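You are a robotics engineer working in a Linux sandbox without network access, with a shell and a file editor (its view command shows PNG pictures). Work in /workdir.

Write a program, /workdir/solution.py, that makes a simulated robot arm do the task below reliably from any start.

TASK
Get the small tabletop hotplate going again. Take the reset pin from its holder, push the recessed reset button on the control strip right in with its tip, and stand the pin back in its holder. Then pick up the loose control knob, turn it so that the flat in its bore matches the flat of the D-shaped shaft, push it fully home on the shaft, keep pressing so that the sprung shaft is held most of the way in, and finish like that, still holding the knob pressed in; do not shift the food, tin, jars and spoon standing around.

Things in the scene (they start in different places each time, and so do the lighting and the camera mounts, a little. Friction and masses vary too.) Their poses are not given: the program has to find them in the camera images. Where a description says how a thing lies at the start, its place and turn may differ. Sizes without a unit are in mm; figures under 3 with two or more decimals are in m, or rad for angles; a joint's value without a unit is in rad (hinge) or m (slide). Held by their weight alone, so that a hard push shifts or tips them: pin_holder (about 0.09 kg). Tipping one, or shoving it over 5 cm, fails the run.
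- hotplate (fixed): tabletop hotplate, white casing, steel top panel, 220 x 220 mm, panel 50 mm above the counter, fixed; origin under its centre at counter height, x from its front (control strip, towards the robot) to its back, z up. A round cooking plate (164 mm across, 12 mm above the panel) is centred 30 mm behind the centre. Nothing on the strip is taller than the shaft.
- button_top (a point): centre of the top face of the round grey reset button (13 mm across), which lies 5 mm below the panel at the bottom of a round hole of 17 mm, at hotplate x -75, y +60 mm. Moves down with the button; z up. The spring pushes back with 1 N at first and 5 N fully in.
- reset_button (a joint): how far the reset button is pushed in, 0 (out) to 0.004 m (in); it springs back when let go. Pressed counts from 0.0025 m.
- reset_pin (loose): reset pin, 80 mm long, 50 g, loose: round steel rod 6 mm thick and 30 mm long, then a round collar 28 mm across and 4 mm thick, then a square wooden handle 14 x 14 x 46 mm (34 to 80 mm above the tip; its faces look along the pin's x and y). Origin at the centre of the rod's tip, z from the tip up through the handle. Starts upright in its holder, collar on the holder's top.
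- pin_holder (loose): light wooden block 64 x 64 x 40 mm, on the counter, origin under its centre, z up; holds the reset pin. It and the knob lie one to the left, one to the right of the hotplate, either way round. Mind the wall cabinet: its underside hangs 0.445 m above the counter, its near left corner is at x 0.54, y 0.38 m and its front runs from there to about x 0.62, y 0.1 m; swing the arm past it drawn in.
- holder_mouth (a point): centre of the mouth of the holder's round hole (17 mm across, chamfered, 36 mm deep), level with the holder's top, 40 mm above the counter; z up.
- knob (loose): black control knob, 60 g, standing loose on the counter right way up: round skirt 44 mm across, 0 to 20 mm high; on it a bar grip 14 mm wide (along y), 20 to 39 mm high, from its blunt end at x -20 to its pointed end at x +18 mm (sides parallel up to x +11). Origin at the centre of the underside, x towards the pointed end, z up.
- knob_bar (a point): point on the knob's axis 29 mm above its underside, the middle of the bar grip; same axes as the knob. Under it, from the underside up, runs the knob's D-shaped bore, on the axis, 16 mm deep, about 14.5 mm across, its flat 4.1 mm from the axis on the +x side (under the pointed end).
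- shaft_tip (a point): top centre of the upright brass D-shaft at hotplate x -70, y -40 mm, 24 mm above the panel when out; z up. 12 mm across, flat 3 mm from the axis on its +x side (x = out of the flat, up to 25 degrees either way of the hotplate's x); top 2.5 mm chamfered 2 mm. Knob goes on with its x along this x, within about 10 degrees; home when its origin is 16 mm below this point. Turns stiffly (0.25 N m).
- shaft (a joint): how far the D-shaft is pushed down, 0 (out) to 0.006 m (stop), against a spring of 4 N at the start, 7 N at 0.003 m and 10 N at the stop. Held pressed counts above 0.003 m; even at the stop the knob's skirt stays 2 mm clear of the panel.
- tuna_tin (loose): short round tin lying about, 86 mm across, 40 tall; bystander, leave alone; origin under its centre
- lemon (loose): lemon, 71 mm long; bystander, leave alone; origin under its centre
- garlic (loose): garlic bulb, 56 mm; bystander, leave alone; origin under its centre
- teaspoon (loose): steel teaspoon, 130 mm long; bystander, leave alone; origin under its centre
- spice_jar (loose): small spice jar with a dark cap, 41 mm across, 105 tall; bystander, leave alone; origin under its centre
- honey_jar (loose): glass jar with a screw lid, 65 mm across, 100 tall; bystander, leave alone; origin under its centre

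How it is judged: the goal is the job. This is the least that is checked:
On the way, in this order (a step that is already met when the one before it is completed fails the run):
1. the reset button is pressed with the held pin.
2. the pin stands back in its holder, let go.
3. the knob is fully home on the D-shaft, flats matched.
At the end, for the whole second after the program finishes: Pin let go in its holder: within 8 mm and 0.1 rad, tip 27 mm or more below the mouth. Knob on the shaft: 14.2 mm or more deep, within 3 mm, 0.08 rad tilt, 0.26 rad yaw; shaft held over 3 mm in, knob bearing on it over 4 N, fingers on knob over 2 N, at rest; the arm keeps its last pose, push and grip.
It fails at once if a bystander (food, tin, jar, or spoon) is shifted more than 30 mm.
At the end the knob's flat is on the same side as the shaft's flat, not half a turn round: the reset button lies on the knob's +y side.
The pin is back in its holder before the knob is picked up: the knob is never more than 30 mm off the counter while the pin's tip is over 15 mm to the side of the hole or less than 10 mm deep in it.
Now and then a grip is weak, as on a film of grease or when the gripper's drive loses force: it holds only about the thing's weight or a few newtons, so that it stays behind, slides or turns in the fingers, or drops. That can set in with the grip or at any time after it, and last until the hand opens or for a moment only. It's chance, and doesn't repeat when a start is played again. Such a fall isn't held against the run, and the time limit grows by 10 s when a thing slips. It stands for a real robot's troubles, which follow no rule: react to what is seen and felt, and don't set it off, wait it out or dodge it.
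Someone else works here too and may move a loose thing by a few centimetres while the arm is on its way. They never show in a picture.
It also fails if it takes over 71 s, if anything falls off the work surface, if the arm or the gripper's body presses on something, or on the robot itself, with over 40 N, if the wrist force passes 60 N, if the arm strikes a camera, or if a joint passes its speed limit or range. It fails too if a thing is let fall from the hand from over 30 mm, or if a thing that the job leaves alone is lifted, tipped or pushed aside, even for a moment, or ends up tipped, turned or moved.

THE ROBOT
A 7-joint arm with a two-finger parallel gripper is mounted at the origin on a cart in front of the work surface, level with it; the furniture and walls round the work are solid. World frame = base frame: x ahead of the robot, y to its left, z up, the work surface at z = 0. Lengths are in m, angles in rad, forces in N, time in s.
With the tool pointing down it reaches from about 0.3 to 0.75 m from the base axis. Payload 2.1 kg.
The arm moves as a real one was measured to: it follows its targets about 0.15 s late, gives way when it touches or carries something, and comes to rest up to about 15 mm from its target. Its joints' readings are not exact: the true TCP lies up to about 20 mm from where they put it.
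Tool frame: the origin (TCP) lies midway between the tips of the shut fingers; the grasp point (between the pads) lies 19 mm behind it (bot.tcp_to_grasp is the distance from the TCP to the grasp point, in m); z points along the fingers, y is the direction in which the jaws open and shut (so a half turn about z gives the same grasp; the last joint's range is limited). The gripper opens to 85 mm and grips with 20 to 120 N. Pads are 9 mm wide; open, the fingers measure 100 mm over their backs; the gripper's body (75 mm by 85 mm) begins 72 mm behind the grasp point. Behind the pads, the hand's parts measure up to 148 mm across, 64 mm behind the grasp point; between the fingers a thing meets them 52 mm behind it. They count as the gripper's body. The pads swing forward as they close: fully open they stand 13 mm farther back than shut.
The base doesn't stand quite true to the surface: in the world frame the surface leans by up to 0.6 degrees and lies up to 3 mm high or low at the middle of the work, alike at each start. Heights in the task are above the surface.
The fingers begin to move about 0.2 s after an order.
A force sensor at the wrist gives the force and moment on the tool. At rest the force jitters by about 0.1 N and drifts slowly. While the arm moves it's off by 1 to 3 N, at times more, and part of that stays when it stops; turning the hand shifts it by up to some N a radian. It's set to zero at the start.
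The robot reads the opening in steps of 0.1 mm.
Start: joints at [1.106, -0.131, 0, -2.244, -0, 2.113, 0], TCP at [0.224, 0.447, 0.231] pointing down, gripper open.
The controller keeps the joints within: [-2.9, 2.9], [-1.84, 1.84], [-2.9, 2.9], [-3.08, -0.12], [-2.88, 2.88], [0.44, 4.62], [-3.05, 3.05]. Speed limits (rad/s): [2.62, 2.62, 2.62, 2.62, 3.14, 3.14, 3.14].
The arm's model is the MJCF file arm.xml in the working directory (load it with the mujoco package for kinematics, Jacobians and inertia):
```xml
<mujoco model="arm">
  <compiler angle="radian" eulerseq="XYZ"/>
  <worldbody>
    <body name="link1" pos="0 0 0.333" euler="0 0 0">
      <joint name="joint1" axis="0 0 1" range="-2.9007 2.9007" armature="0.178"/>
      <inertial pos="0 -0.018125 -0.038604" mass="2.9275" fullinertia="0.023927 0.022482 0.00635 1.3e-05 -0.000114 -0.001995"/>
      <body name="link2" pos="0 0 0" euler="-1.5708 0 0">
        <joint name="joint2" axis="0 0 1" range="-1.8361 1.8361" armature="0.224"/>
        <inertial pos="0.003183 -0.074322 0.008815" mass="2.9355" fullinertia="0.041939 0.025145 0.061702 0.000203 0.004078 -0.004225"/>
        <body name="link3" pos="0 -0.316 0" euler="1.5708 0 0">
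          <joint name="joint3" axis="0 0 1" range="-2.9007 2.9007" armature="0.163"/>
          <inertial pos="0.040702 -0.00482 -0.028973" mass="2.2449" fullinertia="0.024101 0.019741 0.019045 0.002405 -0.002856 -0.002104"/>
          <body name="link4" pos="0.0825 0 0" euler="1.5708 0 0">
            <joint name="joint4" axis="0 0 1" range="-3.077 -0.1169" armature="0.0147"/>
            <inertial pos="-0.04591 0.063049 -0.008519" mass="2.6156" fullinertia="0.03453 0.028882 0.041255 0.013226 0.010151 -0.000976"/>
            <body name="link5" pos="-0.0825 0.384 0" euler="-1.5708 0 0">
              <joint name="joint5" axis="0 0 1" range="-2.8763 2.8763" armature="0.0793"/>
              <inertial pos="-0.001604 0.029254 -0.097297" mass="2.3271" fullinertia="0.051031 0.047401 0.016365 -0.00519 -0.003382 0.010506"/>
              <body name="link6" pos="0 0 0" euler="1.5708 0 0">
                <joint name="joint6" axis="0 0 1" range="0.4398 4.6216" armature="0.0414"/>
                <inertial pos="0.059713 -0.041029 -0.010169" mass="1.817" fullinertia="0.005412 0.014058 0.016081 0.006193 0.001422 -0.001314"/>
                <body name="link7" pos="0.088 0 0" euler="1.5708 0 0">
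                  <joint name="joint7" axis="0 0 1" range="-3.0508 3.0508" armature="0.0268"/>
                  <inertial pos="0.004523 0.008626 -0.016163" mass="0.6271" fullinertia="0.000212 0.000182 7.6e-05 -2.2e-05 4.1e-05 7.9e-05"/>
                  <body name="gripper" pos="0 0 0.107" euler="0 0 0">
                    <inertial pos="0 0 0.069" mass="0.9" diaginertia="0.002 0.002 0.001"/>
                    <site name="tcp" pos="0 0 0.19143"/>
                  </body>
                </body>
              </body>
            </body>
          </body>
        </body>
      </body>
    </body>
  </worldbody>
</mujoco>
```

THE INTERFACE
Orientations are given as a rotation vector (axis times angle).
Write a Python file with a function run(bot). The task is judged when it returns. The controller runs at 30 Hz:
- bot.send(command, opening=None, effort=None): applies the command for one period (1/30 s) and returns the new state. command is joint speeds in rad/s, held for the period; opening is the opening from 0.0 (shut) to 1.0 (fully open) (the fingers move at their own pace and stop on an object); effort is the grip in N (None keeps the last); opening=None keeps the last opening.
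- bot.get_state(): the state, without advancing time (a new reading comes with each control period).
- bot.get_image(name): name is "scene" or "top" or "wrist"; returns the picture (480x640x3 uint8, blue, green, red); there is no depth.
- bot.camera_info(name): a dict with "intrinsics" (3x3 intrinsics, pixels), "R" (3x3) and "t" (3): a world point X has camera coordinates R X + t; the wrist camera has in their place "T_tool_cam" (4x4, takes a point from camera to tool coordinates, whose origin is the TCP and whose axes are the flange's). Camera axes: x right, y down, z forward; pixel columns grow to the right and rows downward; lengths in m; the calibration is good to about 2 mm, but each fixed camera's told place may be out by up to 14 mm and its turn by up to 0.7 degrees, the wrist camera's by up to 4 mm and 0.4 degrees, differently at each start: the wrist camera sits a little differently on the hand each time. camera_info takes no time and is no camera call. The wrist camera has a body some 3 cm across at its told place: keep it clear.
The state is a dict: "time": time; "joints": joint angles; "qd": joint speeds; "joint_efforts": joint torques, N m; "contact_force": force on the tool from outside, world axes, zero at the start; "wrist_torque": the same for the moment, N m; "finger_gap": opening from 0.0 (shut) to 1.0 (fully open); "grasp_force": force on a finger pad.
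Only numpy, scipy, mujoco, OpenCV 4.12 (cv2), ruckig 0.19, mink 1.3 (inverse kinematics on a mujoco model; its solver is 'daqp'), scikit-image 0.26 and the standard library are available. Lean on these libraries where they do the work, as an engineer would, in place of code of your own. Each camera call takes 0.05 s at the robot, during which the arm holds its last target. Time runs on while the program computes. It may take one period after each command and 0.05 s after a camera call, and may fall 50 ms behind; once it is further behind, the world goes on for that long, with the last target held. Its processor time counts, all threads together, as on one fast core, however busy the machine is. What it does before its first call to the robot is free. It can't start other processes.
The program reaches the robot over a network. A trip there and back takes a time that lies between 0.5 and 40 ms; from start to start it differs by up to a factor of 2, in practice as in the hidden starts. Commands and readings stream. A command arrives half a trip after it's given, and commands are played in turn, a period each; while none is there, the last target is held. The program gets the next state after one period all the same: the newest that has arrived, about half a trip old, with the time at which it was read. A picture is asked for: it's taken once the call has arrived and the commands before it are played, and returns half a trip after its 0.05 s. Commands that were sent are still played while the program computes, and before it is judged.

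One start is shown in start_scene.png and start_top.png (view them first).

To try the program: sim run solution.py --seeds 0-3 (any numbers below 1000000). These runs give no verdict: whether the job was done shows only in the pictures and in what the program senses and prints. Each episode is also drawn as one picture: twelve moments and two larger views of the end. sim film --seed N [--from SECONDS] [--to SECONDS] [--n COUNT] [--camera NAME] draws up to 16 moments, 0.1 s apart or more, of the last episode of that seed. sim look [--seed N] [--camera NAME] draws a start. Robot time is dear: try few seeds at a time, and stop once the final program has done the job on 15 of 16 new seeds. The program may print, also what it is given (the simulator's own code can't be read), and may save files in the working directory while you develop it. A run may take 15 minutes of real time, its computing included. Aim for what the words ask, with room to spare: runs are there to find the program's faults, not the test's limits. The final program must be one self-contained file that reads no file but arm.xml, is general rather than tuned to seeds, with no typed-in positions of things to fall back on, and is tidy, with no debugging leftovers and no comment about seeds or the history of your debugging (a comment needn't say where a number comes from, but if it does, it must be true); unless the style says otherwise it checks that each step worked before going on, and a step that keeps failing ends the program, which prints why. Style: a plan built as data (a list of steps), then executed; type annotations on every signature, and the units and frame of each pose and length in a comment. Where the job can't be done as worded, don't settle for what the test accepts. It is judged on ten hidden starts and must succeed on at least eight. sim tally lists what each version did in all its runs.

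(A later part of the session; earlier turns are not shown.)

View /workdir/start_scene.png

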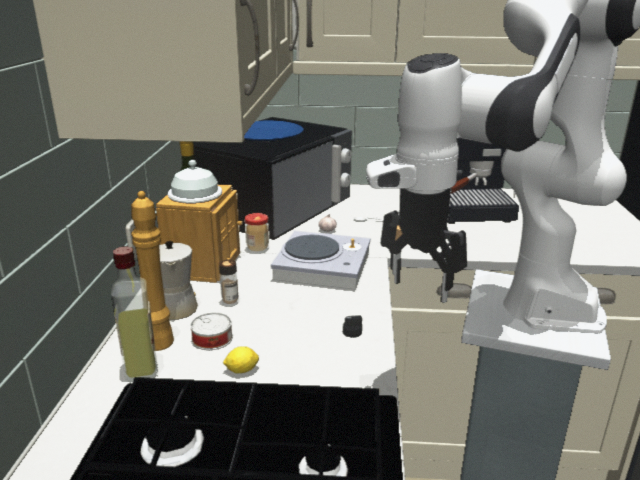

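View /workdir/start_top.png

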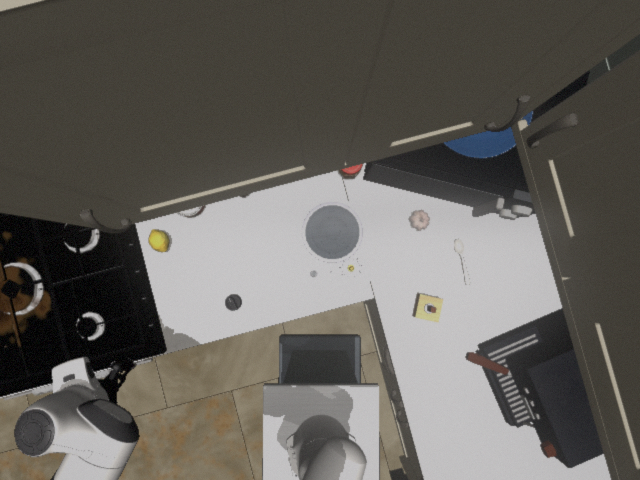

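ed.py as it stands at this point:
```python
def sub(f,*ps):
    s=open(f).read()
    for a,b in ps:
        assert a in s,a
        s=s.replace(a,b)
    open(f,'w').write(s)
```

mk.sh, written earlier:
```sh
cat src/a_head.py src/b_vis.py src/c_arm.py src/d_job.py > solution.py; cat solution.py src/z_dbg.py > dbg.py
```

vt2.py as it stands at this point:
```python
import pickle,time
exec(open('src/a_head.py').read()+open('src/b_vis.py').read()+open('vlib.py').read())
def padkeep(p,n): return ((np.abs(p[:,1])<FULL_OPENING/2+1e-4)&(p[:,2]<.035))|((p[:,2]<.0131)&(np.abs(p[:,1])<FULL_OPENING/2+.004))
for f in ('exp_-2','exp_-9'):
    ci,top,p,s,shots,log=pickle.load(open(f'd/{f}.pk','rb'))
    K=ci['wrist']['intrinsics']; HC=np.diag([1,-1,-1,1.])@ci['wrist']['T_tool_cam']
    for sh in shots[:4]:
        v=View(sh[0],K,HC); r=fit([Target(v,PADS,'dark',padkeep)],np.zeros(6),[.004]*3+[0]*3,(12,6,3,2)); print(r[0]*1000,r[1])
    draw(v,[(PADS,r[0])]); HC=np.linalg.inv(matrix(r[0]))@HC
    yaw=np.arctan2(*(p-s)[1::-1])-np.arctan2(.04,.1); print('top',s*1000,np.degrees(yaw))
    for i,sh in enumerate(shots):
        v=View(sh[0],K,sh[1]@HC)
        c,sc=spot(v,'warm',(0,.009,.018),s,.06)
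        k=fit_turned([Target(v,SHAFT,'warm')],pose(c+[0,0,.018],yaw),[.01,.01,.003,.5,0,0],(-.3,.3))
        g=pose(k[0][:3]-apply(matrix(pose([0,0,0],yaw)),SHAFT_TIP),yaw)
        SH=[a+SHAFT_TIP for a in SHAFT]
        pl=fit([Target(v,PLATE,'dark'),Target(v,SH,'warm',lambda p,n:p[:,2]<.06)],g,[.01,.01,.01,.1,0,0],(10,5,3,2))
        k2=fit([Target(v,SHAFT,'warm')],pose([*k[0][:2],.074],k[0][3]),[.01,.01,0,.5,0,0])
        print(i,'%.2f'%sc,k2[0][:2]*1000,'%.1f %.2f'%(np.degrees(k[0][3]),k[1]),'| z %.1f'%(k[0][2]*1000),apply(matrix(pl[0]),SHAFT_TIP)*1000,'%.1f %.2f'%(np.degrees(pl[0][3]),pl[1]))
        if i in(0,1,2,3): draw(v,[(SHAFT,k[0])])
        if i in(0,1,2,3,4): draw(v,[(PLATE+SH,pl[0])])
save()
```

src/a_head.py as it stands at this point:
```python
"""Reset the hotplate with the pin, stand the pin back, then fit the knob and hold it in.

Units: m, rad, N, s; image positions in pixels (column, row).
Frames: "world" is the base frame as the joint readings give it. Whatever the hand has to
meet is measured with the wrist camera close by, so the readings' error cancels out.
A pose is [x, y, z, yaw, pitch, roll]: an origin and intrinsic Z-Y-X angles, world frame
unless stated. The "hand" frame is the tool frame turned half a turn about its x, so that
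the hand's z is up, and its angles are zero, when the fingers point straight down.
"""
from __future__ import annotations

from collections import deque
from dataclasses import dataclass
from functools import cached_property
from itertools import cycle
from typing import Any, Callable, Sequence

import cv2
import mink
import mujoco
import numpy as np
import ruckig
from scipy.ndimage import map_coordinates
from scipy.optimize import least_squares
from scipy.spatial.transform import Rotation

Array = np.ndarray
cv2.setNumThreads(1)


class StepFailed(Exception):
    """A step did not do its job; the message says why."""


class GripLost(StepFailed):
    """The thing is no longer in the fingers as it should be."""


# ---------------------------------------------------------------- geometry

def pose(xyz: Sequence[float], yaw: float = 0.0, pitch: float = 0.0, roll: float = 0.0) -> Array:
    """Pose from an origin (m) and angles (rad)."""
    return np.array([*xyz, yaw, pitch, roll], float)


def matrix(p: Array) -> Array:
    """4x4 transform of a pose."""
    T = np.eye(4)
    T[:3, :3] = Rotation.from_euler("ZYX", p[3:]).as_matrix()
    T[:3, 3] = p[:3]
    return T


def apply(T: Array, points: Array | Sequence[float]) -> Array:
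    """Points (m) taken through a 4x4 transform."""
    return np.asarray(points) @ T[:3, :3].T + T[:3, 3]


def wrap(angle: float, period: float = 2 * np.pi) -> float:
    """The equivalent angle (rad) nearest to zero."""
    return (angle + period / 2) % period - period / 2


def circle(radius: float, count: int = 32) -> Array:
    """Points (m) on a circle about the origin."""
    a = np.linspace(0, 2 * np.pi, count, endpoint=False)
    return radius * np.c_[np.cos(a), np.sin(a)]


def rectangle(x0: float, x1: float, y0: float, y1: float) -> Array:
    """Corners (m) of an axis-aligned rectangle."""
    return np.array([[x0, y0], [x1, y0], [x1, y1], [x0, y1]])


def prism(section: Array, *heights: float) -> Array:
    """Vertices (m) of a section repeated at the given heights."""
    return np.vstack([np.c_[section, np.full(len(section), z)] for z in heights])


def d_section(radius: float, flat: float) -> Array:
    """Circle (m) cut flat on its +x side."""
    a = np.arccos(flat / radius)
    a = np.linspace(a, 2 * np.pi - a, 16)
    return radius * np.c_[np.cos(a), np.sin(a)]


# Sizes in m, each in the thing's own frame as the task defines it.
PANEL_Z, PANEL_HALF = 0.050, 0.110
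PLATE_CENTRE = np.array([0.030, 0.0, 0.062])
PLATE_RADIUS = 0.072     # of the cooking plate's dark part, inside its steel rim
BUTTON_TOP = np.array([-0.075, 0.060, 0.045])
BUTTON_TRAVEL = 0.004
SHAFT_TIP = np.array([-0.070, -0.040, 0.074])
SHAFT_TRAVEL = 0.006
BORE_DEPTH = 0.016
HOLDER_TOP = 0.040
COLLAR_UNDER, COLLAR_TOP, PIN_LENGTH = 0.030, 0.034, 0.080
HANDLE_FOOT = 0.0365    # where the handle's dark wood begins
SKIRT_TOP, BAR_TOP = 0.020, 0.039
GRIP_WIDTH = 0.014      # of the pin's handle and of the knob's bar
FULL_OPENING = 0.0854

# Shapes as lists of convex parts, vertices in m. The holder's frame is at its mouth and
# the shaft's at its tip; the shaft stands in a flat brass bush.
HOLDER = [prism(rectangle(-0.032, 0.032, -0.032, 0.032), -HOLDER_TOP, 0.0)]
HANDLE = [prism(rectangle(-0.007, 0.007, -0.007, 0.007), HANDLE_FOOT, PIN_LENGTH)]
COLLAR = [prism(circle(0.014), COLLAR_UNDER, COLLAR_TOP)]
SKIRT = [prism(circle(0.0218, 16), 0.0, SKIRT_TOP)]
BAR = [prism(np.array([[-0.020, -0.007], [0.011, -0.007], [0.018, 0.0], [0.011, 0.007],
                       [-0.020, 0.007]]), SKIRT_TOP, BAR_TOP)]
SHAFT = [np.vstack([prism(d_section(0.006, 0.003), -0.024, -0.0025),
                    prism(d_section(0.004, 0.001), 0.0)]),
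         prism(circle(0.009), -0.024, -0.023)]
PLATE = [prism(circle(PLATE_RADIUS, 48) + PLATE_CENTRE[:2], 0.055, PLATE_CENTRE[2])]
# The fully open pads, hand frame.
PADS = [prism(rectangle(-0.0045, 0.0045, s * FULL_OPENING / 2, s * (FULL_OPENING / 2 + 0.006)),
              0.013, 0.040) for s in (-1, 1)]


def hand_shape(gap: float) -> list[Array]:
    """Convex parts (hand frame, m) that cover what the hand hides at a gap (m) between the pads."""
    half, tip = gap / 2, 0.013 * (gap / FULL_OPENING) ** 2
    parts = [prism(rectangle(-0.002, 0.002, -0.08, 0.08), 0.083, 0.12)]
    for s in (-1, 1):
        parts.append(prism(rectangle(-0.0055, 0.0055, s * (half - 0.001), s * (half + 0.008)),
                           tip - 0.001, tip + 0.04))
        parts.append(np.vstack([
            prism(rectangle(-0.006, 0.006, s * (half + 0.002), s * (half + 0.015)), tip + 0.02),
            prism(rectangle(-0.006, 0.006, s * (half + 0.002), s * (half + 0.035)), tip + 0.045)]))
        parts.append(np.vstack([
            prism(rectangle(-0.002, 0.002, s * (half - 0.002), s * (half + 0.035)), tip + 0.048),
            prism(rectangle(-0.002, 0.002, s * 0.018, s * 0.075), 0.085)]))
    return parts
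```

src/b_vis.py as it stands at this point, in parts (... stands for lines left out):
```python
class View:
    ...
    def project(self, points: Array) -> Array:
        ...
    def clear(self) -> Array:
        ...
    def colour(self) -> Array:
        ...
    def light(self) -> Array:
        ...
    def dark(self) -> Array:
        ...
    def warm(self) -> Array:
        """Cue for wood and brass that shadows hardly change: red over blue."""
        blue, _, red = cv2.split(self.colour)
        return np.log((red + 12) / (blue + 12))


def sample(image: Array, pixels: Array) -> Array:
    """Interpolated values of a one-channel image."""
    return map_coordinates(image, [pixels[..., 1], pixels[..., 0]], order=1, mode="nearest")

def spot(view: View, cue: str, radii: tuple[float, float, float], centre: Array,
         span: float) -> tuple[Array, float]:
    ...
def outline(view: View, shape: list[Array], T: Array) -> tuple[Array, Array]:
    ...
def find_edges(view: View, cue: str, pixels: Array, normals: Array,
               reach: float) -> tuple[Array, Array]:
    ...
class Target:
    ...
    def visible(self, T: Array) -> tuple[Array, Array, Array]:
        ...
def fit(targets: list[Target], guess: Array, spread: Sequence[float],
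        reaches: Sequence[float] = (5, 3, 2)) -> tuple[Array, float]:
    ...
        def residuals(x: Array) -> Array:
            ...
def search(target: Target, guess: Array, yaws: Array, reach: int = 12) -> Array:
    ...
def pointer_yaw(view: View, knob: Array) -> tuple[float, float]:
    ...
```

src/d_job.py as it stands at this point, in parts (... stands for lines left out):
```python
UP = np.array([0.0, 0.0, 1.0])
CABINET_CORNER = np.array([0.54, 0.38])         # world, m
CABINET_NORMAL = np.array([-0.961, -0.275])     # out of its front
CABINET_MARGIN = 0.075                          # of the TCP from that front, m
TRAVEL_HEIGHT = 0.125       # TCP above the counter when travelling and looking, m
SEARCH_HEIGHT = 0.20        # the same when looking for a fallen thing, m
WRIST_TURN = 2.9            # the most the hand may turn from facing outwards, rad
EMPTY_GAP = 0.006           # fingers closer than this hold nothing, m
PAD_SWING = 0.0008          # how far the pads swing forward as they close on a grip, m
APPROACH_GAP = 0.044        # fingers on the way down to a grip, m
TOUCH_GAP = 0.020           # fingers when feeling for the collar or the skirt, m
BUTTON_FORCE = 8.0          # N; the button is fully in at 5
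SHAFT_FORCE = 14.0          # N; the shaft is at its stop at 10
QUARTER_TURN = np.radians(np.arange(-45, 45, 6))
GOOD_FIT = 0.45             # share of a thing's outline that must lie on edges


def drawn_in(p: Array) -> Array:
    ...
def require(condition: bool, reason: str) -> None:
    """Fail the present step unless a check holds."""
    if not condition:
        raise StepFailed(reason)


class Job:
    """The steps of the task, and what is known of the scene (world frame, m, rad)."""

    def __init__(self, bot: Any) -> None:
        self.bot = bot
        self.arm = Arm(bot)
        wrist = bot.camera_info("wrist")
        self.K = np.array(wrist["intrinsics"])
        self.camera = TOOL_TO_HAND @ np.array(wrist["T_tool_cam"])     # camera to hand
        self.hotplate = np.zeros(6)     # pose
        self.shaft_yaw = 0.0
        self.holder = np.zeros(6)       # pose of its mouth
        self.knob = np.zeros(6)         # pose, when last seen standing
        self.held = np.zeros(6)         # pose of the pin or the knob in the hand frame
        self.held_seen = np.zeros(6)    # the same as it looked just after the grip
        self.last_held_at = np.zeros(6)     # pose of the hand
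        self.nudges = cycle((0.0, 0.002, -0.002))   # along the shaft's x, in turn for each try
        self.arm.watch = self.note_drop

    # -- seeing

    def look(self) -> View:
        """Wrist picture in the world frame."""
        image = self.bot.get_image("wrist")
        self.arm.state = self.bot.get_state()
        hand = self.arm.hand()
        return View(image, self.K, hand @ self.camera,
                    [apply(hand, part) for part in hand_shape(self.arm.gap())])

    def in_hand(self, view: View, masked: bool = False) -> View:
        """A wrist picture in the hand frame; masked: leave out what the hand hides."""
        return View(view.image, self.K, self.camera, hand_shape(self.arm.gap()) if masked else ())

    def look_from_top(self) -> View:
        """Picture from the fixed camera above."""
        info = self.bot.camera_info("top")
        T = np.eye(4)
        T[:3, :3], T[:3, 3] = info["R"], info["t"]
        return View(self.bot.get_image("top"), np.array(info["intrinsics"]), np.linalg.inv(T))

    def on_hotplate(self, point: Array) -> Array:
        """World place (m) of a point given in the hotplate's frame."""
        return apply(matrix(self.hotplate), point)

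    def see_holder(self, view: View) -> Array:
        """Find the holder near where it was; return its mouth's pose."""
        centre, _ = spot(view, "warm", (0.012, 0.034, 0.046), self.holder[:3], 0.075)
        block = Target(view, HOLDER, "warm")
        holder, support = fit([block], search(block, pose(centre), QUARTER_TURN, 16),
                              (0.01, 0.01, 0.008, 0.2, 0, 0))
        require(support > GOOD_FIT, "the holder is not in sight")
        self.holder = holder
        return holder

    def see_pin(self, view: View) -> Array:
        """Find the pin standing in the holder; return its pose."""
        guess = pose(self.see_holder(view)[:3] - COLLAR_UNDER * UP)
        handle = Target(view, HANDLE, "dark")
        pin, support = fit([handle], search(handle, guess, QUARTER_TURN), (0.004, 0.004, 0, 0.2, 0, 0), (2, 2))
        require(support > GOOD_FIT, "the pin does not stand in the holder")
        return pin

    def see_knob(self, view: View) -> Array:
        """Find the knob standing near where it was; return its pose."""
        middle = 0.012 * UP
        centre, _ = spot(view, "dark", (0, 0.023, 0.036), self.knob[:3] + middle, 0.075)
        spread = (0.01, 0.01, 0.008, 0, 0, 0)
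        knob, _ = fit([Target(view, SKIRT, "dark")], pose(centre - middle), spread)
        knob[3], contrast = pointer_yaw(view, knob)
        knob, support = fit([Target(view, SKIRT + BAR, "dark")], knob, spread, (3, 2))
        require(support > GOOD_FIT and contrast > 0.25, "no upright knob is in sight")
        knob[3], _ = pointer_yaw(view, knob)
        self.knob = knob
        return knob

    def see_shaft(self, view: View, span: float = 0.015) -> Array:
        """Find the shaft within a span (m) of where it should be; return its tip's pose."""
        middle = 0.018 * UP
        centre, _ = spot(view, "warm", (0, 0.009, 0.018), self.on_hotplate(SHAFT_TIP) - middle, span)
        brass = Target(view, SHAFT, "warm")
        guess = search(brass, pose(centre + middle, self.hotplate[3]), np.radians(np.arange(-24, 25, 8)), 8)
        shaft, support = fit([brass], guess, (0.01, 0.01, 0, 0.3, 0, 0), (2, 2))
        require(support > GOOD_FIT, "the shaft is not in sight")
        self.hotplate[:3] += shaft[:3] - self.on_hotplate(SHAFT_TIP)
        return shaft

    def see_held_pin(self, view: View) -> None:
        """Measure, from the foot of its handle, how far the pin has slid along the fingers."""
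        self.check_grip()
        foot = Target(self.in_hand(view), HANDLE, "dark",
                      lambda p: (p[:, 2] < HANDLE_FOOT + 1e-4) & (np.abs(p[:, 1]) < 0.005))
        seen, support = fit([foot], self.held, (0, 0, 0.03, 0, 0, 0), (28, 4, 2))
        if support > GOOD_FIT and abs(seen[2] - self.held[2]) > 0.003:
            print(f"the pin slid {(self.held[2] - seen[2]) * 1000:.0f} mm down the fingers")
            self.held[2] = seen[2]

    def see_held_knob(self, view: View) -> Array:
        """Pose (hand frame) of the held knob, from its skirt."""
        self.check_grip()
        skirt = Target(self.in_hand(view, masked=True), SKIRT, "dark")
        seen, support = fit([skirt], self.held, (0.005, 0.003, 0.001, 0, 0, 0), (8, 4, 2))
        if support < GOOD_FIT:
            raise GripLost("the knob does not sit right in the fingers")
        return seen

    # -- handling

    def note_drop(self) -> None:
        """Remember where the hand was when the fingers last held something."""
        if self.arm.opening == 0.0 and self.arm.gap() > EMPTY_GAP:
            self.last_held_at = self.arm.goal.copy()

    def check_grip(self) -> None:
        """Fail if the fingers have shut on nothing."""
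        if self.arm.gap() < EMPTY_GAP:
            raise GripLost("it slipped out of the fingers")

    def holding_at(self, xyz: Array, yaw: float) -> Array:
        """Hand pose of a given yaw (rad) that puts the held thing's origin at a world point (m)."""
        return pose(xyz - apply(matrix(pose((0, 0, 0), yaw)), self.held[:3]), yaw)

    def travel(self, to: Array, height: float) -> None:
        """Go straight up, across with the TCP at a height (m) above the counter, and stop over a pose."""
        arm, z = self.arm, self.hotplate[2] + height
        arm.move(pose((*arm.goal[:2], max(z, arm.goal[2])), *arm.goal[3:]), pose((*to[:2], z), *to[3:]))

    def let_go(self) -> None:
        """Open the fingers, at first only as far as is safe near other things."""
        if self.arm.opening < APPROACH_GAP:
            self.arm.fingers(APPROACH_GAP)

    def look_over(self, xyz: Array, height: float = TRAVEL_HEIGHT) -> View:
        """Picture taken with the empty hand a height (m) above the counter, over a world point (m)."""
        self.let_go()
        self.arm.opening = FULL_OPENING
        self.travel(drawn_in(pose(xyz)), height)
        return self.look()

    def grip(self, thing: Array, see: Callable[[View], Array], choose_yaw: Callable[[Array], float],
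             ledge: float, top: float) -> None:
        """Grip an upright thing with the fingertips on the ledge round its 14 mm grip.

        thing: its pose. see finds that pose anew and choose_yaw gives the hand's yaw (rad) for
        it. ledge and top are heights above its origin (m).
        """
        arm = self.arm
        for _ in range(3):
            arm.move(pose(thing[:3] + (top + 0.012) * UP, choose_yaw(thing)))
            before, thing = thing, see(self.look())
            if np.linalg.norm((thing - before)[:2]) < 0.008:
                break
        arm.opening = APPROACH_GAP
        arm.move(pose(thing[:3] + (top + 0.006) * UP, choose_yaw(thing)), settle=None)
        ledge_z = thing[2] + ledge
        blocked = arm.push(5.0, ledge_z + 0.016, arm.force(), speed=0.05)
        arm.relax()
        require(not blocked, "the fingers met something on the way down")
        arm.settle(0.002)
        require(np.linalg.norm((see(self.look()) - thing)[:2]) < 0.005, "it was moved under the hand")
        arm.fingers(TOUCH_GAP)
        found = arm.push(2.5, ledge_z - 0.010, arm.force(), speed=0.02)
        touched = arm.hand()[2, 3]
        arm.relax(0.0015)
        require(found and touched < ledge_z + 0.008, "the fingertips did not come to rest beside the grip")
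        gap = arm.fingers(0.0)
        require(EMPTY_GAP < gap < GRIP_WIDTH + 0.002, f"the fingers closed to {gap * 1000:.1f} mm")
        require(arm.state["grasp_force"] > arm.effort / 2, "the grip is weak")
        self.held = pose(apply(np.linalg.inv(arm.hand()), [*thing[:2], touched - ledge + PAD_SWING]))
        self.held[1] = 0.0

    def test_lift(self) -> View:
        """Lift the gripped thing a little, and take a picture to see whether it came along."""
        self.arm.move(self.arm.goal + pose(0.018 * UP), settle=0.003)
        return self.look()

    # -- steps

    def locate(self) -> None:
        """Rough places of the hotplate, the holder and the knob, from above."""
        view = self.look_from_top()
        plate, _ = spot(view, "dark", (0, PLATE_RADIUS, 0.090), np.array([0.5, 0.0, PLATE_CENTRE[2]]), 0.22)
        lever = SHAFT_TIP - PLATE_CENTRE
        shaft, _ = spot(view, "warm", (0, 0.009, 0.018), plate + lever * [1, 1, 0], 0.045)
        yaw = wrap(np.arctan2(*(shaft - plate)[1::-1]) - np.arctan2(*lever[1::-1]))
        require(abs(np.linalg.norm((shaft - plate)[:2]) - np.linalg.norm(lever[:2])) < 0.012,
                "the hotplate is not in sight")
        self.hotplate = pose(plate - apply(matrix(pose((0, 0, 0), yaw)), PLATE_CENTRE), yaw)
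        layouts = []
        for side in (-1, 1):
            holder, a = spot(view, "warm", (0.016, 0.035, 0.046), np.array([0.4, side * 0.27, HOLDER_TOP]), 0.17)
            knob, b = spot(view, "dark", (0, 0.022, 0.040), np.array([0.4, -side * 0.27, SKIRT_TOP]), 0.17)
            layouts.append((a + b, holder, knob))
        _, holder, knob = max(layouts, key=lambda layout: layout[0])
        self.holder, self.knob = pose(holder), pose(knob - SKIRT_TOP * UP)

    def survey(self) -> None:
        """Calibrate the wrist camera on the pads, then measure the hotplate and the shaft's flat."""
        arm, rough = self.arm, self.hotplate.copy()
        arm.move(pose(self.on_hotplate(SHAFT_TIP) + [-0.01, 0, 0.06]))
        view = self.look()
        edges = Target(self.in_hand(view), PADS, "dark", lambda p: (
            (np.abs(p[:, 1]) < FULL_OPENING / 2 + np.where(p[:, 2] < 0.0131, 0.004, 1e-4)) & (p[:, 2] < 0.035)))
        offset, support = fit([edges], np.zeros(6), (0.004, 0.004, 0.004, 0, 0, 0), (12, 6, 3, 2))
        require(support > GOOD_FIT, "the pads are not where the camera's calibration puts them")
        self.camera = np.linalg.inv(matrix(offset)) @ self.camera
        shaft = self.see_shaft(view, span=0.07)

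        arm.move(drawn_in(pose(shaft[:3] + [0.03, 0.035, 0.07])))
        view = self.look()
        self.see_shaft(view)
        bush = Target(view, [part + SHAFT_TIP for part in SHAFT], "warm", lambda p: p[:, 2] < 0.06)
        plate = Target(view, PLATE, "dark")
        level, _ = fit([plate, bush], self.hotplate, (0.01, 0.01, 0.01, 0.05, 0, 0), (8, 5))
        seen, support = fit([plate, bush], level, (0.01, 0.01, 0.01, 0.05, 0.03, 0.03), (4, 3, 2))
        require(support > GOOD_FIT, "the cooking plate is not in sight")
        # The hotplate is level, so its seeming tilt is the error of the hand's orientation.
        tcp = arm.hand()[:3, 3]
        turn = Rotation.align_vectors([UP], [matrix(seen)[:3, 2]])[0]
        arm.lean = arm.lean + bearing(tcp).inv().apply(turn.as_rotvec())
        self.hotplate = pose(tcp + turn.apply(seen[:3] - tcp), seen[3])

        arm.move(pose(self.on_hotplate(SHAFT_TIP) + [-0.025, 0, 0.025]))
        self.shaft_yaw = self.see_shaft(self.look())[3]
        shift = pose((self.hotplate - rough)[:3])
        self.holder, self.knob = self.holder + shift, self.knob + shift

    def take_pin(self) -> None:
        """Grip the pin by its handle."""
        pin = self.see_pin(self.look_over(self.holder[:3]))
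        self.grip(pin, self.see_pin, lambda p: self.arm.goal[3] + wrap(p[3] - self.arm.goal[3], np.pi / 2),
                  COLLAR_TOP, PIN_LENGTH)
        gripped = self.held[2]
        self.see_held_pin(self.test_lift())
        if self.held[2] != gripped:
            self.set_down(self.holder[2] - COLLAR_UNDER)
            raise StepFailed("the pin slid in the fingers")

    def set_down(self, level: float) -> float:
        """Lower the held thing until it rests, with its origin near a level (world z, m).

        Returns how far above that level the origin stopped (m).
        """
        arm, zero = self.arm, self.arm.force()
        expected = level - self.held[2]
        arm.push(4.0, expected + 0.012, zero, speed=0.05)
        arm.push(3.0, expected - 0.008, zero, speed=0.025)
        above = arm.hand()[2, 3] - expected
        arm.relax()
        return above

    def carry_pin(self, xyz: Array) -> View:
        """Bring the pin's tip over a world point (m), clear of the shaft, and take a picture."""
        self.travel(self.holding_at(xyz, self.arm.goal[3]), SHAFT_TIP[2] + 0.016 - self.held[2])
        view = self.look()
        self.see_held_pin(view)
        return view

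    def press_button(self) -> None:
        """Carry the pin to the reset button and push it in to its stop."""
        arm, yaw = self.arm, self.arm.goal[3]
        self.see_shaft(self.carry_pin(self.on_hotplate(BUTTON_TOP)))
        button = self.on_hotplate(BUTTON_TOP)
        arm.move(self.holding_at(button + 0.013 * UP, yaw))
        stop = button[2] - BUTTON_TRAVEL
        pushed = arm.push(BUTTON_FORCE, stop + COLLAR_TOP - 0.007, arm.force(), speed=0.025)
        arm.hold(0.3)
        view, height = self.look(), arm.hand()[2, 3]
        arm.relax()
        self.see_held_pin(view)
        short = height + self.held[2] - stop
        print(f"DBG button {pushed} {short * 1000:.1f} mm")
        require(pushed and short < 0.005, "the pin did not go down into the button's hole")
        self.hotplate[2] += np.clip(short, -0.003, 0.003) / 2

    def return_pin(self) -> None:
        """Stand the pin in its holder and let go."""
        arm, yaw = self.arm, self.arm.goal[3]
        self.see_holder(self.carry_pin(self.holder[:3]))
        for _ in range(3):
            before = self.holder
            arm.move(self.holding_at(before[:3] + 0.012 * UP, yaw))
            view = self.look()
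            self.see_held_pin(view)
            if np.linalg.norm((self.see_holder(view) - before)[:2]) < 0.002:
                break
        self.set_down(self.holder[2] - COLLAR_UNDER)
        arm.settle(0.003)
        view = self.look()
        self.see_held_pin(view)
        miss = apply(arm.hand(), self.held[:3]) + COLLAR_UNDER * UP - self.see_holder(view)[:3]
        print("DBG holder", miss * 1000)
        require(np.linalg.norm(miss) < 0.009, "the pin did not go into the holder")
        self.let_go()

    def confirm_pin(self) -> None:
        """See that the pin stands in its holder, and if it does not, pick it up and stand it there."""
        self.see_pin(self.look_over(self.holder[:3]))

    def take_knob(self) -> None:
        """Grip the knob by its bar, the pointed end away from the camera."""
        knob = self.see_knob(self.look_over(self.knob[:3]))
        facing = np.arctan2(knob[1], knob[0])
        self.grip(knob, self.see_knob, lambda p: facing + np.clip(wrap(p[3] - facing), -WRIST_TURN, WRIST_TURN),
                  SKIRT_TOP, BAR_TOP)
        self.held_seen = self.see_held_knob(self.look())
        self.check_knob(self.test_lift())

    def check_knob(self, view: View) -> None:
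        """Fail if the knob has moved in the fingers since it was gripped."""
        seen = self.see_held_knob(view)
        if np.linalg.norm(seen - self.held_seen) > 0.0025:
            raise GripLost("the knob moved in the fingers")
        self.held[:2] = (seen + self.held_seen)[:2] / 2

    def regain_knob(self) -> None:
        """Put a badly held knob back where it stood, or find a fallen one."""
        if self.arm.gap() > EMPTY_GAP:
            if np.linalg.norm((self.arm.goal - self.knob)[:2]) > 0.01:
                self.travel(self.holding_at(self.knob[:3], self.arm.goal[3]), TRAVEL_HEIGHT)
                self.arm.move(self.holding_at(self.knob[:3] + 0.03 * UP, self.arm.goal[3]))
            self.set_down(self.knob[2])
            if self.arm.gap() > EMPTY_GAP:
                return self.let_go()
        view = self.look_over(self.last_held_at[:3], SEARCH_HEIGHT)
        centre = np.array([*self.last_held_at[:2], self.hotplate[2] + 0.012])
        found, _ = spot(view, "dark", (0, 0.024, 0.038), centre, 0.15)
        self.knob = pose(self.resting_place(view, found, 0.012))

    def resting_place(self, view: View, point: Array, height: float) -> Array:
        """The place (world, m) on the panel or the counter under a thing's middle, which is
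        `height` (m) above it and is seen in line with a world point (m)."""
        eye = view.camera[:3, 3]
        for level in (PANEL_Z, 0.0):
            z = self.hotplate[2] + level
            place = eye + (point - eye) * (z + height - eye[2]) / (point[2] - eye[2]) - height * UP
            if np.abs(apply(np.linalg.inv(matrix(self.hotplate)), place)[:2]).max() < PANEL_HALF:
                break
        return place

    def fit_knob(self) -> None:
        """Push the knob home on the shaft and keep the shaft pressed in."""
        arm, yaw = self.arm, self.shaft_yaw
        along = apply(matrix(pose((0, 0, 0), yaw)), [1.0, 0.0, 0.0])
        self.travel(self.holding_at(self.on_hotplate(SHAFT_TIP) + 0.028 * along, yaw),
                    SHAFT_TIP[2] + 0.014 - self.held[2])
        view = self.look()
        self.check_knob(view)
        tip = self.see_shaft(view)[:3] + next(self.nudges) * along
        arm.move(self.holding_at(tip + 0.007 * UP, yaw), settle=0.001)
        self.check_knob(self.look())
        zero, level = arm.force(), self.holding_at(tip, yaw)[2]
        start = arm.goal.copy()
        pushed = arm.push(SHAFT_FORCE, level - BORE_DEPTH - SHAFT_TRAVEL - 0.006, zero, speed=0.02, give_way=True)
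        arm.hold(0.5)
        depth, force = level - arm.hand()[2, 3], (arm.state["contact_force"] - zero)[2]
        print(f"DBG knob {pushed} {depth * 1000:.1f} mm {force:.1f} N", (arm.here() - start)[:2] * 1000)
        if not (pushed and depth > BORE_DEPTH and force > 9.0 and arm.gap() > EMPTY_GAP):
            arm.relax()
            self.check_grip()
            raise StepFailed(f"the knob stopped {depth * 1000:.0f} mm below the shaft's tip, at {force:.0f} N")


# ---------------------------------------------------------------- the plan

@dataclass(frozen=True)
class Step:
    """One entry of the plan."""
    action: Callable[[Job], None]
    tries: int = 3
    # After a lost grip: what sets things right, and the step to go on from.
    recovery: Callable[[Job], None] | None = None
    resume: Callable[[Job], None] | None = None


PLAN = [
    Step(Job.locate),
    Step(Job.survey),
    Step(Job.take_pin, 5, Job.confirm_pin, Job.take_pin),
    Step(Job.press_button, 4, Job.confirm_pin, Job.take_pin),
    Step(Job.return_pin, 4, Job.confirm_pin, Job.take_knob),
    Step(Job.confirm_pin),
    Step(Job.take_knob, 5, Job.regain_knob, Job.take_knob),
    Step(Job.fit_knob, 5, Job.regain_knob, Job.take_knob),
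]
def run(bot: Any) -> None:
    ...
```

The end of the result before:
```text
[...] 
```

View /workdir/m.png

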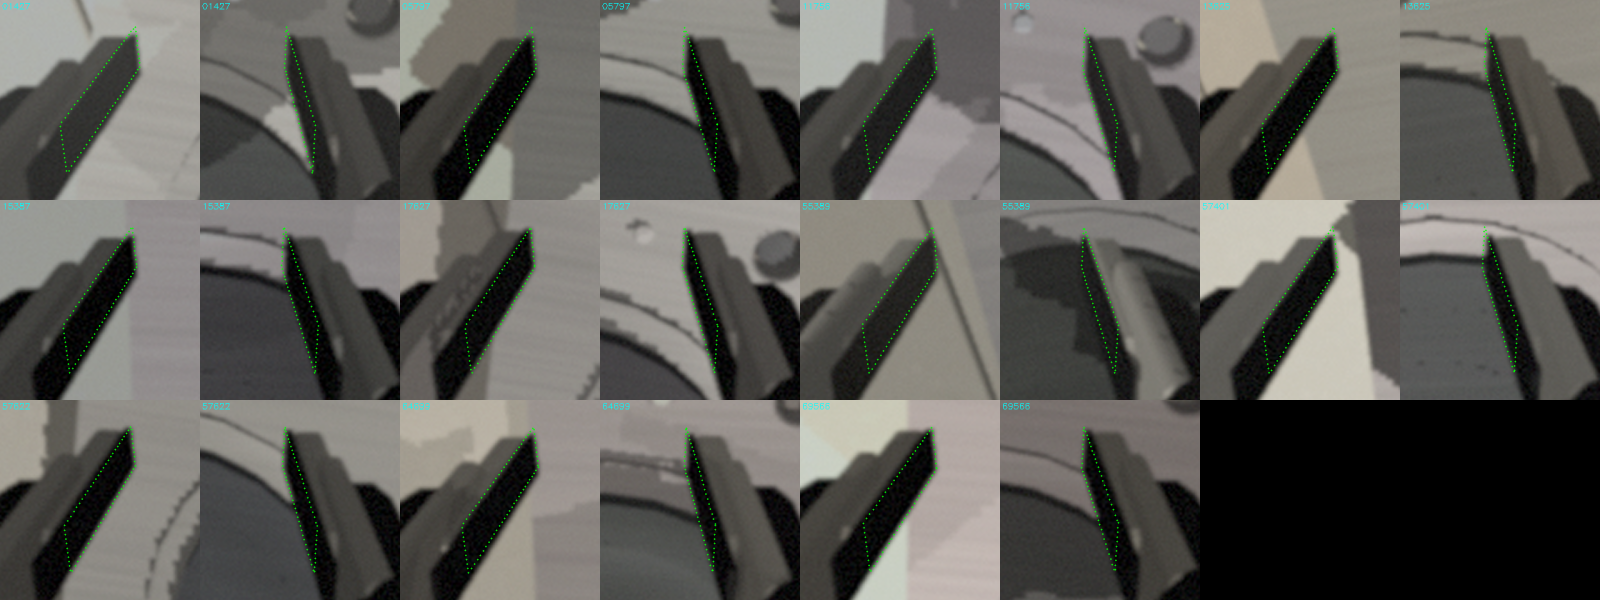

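```bash
cd /workdir; python - <<'E'
from ed import sub
sub('src/a_head.py',("SKIRT = [","ROD = [prism(circle(0.003, 12), 0.0, COLLAR_UNDER)]\nSKIRT = ["),
("# The fully open pads","""# A fallen pin rests on its collar and the end of its handle. LYING is its pose in a frame
# on the surface under the handle's middle, with x towards the tip.
LYING = pose((0.0574, 0.0, 0.0193), 0.0, -np.pi / 2 - 0.153)
LYING_PIN = [apply(matrix(LYING), part) for part in HANDLE + COLLAR + ROD]
# The fully open pads"""))
sub('src/b_vis.py',('''        return np.log((red + 12) / (blue + 12))
''','''        return np.log((red + 12) / (blue + 12))

    @cached_property
    def brown(self) -> Array:
        """Cue for the pin's handle: both darker and warmer than most of the picture."""
        return (self.dark - np.median(self.dark)).clip(0, 1) * (self.warm - np.median(self.warm)).clip(0, 0.4)
'''))
d=open('src/d_job.py').read()
def cut(a,b,new):
    global d
    i=d.index(a); j=d.index(b,i); d=d[:i]+new+d[j:]
cut('    def see_holder','    def see_pin','''    def see_holder(self, view: View) -> Array:
        """Find the holder where it was, or else nearby; return its mouth's pose."""
        block = Target(view, HOLDER, "warm")
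        moved, _ = spot(view, "warm", (0.012, 0.034, 0.046), self.holder[:3], 0.075)
        fits = [fit([block], search(block, pose(centre), QUARTER_TURN, 16), (0.01, 0.01, 0.008, 0.2, 0, 0))
                for centre in (self.holder[:3], moved)]
        holder, support = max(fits, key=lambda f: f[1])
        require(support > GOOD_FIT, "the holder is not in sight")
        self.holder = holder
        return holder

''')
cut('    def see_knob','    def see_knob','''    def see_lying_pin(self, view: View, place: Array) -> Array | None:
        """Pose of the frame under a pin that lies close to a world point (m), if one does."""
        whole = Target(view, LYING_PIN, "dark")
        guess = search(whole, pose(place), np.radians(np.arange(-180, 180, 8)), 24)
        pin, support = fit([Target(view, LYING_PIN[:1], "dark")], guess, (0.005, 0.005, 0.002, 0.15, 0, 0))
        return pin if support > GOOD_FIT else None

''')
cut('    def see_held_pin','    def see_held_knob','''    def see_held_pin(self, view: View) -> Array | None:
        """Pose (hand frame) of the held pin, from the foot of its handle, if that shows."""
        self.check_grip()
        foot = Target(self.in_hand(view), HANDLE, "dark",
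                      lambda p: (p[:, 2] < HANDLE_FOOT + 1e-4) & (np.abs(p[:, 1]) < 0.005))
        seen, support = fit([foot], self.held, (0, 0, 0.03, 0, 0, 0), (28, 4, 2))
        return seen if support > GOOD_FIT else None

    def follow_pin(self, view: View) -> bool:
        """Allow for any slide of the pin along upright fingers; True if there was one."""
        seen = self.see_held_pin(view)
        if self.arm.goal[4] or seen is None or self.held_seen is None:
            return False
        slide = seen[2] - self.held_seen[2]
        if abs(slide) < 0.002:
            return False
        print(f"the pin slid {slide * 1000:.0f} mm in the fingers")
        self.held[2] += slide
        self.held_seen = seen
        return True

''')
cut('    def holding_at','    def travel','''    def holding_at(self, xyz: Array, *angles: float) -> Array:
        """Hand pose that puts the held thing's origin at a world point (m).

        angles: the hand's yaw, pitch, roll (rad); by default as they are.
        """
        turned = pose((0, 0, 0), *(angles or self.arm.goal[3:]))
        return turned + pose(xyz - apply(matrix(turned), self.held[:3]))

''')
cut('        arm.fingers(TOUCH_GAP)','    def test_lift','''        touched = self.shut_on_ledge(ledge_z, TOUCH_GAP)
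        self.held = pose(apply(np.linalg.inv(arm.hand()), [*thing[:2], touched - ledge + PAD_SWING]))
        self.held[1] = 0.0

    def shut_on_ledge(self, level: float, gap: float, slack: float = 0.008) -> float:
        """With the fingers a gap (m) apart, feel for a ledge, then shut them just above it.

        level: where the ledge should be (world z, m), give or take the slack (m).
        Returns the TCP's height (world, m) at the touch.
        """
        arm = self.arm
        arm.fingers(gap)
        found = arm.push(2.5, level - slack, arm.force(), speed=0.02)
        touched = arm.hand()[2, 3]
        arm.relax(0.0015)
        require(found and touched < level + slack, "the fingertips did not come to rest beside the grip")
        gap = arm.fingers(0.0)
        require(EMPTY_GAP < gap < GRIP_WIDTH + 0.002, f"the fingers closed to {gap * 1000:.1f} mm")
        require(arm.state["grasp_force"] > FIRM_GRIP, "the grip is weak")
        return touched

''')
cut('    def survey','        arm.move(drawn_in(pose(shaft','''    def calibrate(self) -> None:
        """Find the wrist camera's true place on the hand from the open pads, against a light background."""
        for place in (self.on_hotplate(SHAFT_TIP) - [0.01, 0, 0], self.knob[:3], self.holder[:3]):
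            pads = Target(self.in_hand(self.look_over(place, 0.135)), PADS, "dark", lambda p: (
                (np.abs(p[:, 1]) < FULL_OPENING / 2 + np.where(p[:, 2] < 0.0131, 0.004, 1e-4)) & (p[:, 2] < 0.035)))
            offset, support = fit([pads], search(pads, np.zeros(6), np.zeros(1), 14),
                                  (0.004, 0.004, 0.004, 0, 0, 0), (6, 4, 3, 2))
            if support > 0.75:
                self.camera = np.linalg.inv(matrix(offset)) @ self.camera
                return
        raise StepFailed("the pads do not show clearly in the wrist camera")

    def survey(self) -> None:
        """Measure the hotplate, the lean of the hand, and the direction of the shaft's flat."""
        arm, rough = self.arm, self.hotplate.copy()
        shaft = self.see_shaft(self.look_over(self.on_hotplate(SHAFT_TIP) - [0.01, 0, 0], 0.135), span=0.07)
''')
cut('        gripped = self.held[2]','    def press_button','''        self.held_seen = self.see_held_pin(self.look())
        if self.follow_pin(self.test_lift()):
            self.set_down(self.holder[:3] - COLLAR_UNDER * UP)
            raise StepFailed("the pin slid in the fingers")

    def set_down(self, xyz: Array) -> None:
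        """Lower the held thing until it rests, which it should with its origin at a world point (m)."""
        arm, zero = self.arm, self.arm.force()
        expected = self.holding_at(xyz)[2]
        arm.push(4.0, expected + 0.012, zero, speed=0.05)
        arm.push(3.0, expected - 0.008, zero, speed=0.025)
        arm.relax()

    def carry_pin(self, xyz: Array) -> View:
        """Bring the pin's tip over a world point (m), clear of the shaft, and take a picture."""
        over = self.holding_at(np.array([*xyz[:2], SHAFT_TIP[2] + 0.016]))
        self.travel(over, over[2])
        view = self.look()
        self.follow_pin(view)
        return view

''')
cut('    def confirm_pin','    def take_knob','''    def confirm_pin(self) -> None:
        """See that the pin stands in its holder."""
        view = self.look_over(self.holder[:3])
        self.see_holder(view)
        try:
            self.see_pin(view)
        except StepFailed as failure:
            raise GripLost(failure) from None

    def regain_pin(self) -> None:
        """Get a lost pin back into its holder, unless it fell there."""
        try:
            self.confirm_pin()
        except GripLost:
            # Leaning towards the hotplate's front keeps the wrist clear of the things around.
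            lean_to = np.arctan2(self.holder[1], self.holder[0]) - np.sign(self.holder[1]) * np.radians(120)
            self.stand_up(self.lay_on_holder(self.find_fallen_pin(), wrap(lean_to + np.pi)))

    def find_fallen_pin(self) -> Array:
        """Pose of the frame under the pin, wherever it lies near the place where it was lost."""
        on_holder = self.see_lying_pin(self.look(), self.holder[:3])
        if on_holder is not None:
            return on_holder
        wide = self.look_over(self.last_held_at[:3], SEARCH_HEIGHT)
        hiding = [*wide.hiding, 1.1 * HOLDER[0] @ matrix(self.holder)[:3, :3].T + self.holder[:3],
                  1.5 * SHAFT[1] * [1, 1, 0] + self.on_hotplate(SHAFT_TIP) - 0.02 * UP]
        for _ in range(4):
            view = View(wide.image, wide.K, wide.camera, hiding)
            found, _ = spot(view, "brown", (0, 0.012, 0.034), np.array([*self.last_held_at[:2], 0.03]), 0.16)
            pin = self.see_lying_pin(wide, self.resting_place(wide, found, 0.01))
            if pin is not None:
                self.last_held_at = pin
                close = self.see_lying_pin(self.look_over(pin[:3]), pin[:3])
                require(close is not None, "the fallen pin is out of sight")
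                return close
            hiding.append(prism(circle(0.02), 0.0) + found)
        raise StepFailed("the fallen pin is nowhere to be seen")

    def lay_on_holder(self, pin: Array, yaw: float) -> Array:
        """Move a lying pin to the holder's top, its tip along a yaw (rad); return its new pose."""
        arm = self.arm
        facing = np.arctan2(pin[1], pin[0])
        turn = facing + wrap(pin[3] - facing, np.pi) - pin[3]
        arm.opening = STRADDLE_GAP
        self.travel(pin + pose((0, 0, 0), turn), TRAVEL_HEIGHT)
        arm.move(pin + pose(0.03 * UP, turn))
        self.shut_on_ledge(pin[2], STRADDLE_GAP, slack=0.016)
        self.held = np.zeros(6)
        self.travel(pose(self.holder[:3], wrap(yaw + turn)), TRAVEL_HEIGHT)
        self.check_grip()
        self.see_holder(self.look())
        # The collar goes to one side of the hole, the handle's end to the other.
        place = apply(matrix(pose(self.holder[:3], yaw)), [-0.005, 0, 0])
        arm.move(self.holding_at(place + 0.015 * UP))
        self.set_down(place)
        self.let_go()
        self.travel(arm.goal, TRAVEL_HEIGHT - 0.02)
        pin = self.see_lying_pin(self.look(), place)
        require(pin is not None and abs(wrap(pin[3] - yaw)) < 0.5, "the pin does not lie on the holder as meant")
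        return pin

    def stand_up(self, pin: Array) -> None:
        """Grip a lying pin aslant, lean the hand the other way so it hangs upright, and return it."""
        arm = self.arm
        arm.opening = STRADDLE_GAP
        arm.move(pose(pin[:3] + 0.06 * UP, pin[3]), pose(pin[:3] + 0.06 * UP, pin[3], -SLANT),
                 pose(pin[:3] + 0.028 * UP, pin[3], -SLANT))
        self.shut_on_ledge(pin[2], STRADDLE_GAP, slack=0.016)
        under = pose((*pin[:2], arm.hand()[2, 3] - 0.005), pin[3])
        self.held = pose(apply(np.linalg.inv(arm.hand()) @ matrix(under), LYING[:3]))
        self.held[1] = 0.0
        above, yaw = np.array([*arm.goal[:2], self.hotplate[2] + TRAVEL_HEIGHT]), wrap(pin[3] + np.pi)
        arm.move(pose(above, pin[3], -SLANT), pose(above, pin[3]), pose(above, yaw),
                 pose(above, yaw, -LYING[4] - SLANT), settle=None)
        self.return_pin()

''')
d=d.replace("        self.see_held_pin(view)\n        short","        self.follow_pin(view)\n        short").replace("            self.see_held_pin(view)\n","            self.follow_pin(view)\n").replace("        self.see_held_pin(view)\n        miss","        self.follow_pin(view)\n        miss")
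open('src/d_job.py','w').write(d)
sub('src/d_job.py',('''        arm, yaw = self.arm, self.arm.goal[3]
        self.see_shaft''','''        arm = self.arm
        self.see_shaft'''),('''        arm, yaw = self.arm, self.arm.goal[3]
        self.see_holder''','''        arm = self.arm
        self.see_holder'''),("0.013 * UP, yaw))","0.013 * UP))"),("before[:3] + 0.012 * UP, yaw","before[:3] + 0.012 * UP"),("self.set_down(self.holder[2] - COLLAR_UNDER)","self.set_down(self.holder[:3] - COLLAR_UNDER * UP)"),
("self.set_down(self.knob[2])","self.set_down(self.knob[:3])"),("self.knob[:3], self.arm.goal[3])","self.knob[:3])"),("0.03 * UP, self.arm.goal[3])","0.03 * UP)"),
("BUTTON_FORCE =","STRADDLE_GAP = 0.032        # fingers astride a fallen pin, m\nSLANT = np.radians(47)      # of the hand when it takes a lying pin to stand it up\nFIRM_GRIP = 12.0            # least force on a pad, N\nBUTTON_FORCE ="),
("Job.confirm_pin, Job.take","Job.regain_pin, Job.take"),("Step(Job.confirm_pin),","Step(Job.confirm_pin, 3, Job.regain_pin, Job.confirm_pin),"),("4, Job.regain_pin, Job.take_knob","4, Job.regain_pin, Job.confirm_pin"),("    Step(Job.survey),","    Step(Job.calibrate, 2),\n    Step(Job.survey),"),
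("self.held_seen = np.zeros(6)    #","self.held_seen: Array | None = None     #"))
E
cat > src/z_drop.py <<'E'

_run2=run
def run(bot):
    k=int(abs(bot.camera_info('top')['t'][0])*1e7%1e5); send=bot.send; T={}
    name,delay=CASES[k%len(CASES)] if k not in FORCED else FORCED[k]; print('drop',name,delay)
    class B:
        def __getattr__(s,n): return getattr(bot,n)
        def send(s,c,opening=None,effort=None):
            f=sys._getframe(); t=bot.get_state()['time']
            while f and 't' not in T:
                if f.f_code.co_name==name: T['t']=t+delay
                f=f.f_back
            if 't' in T and T['t']<t<T['t']+.25: opening=.2
            return send(c,opening=opening,effort=effort)
    _run2(B())
E
sh mk.sh; (cat dbg.py; echo "CASES=[]; FORCED={13625:('press_button',0.9),69566:('return_pin',0.6),57622:('press_button',1.5)}"; cat src/z_drop.py) > drop.py; sim run drop.py --seeds 1,5,2
```

```text
seed 1: ran (34.63 s, 5.91 s of it while the program computed)
  peaks (forces smoothed over 0.04 s; joint_speed as a share of its limit): {'wrist_N': 17.42, 'joint_speed': 0.42}
  printed:
    drop press_button 0.9
    0.0 s: locate done
    2.0 s: calibrate done
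    4.5 s: survey done
    12.8 s: take_pin done
    DBG button False -15.1 mm
    17.7 s: press_button failed: the pin did not go down into the button's hole
    the pin slid 29 mm in the fingers
    20.4 s: press_button failed: it slipped out of the fingers
    25.5 s: regain_pin failed: the fallen pin is nowhere to be seen
    31.5 s: regain_pin failed: the fallen pin is nowhere to be seen
    giving up: press_button keeps failing
    tag 13625 lean [20.  13.2  0. ] hotplate [577.9  63.4   7.2 170.5] shaft 4 knob [ 450.7 -278.5    7.2] 0 holder [444.1 229.4  47.4]
    support brate 0.87 held_pin 0.00 holder 0.92 lying_pin 0.00 pin 0.23 shaft 0.91 ey 0.91
seed 5: ran (41.27 s, 8.01 s of it while the program computed)
  peaks (forces smoothed over 0.04 s; joint_speed as a share of its limit): {'wrist_N': 8.8, 'joint_speed': 0.42}
  printed:
    drop return_pin 0.6
    0.0 s: locate done
    2.0 s: calibrate done
    4.6 s: survey done
    13.4 s: take_pin done
    DBG button True 2.2 mm
    18.2 s: press_button done
    20.6 s: return_pin failed: it slipped out of the fingers
    25.4 s: regain_pin failed: the fallen pin is nowhere to be seen
    31.8 s: regain_pin failed: the fallen pin is nowhere to be seen
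    38.3 s: regain_pin failed: the fallen pin is nowhere to be seen
    giving up: return_pin keeps failing
    tag 69566 lean [17.8 17.3  0. ] hotplate [540.6  51.7   6.7 -98.3] shaft -6 knob [385.5 316.1   5.5] 0 holder [ 426.9 -277.7   47.9]
    support brate 0.87 held_pin 1.00 holder 0.92 lying_pin 0.00 pin 0.22 shaft 0.94 ey 0.87
seed 2: ran (38.75 s, 8.85 s of it while the program computed)
  peaks (forces smoothed over 0.04 s; joint_speed as a share of its limit): {'wrist_N': 4.31, 'joint_speed': 0.44}
  printed:
    drop press_button 1.5
    0.0 s: locate done
    2.3 s: calibrate done
    4.7 s: survey done
    13.5 s: take_pin done
    15.8 s: press_button failed: it slipped out of the fingers
    21.4 s: regain_pin failed: the fallen pin is nowhere to be seen
    28.4 s: regain_pin failed: the fallen pin is nowhere to be seen
    35.5 s: regain_pin failed: the fallen pin is nowhere to be seen
    giving up: press_button keeps failing
    tag 57622 lean [18.4 16.1  0. ] hotplate [ 537.2  -66.4    6.1 -176.1] shaft -2 knob [ 369.2 -266.9    6.1] 0 holder [378.7 317.2  47.7]
    support brate 0.89 held_pin 1.00 holder 0.91 lying_pin 0.00 pin 0.19 shaft 0.95 ey 0.81
seed 1 drawn, picture: /workdir/pics/film_24_1.png
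seed 2 drawn, picture: /workdir/pics/film_24_2.png
seed 5 drawn, picture: /workdir/pics/film_24_5.png
3 run
```

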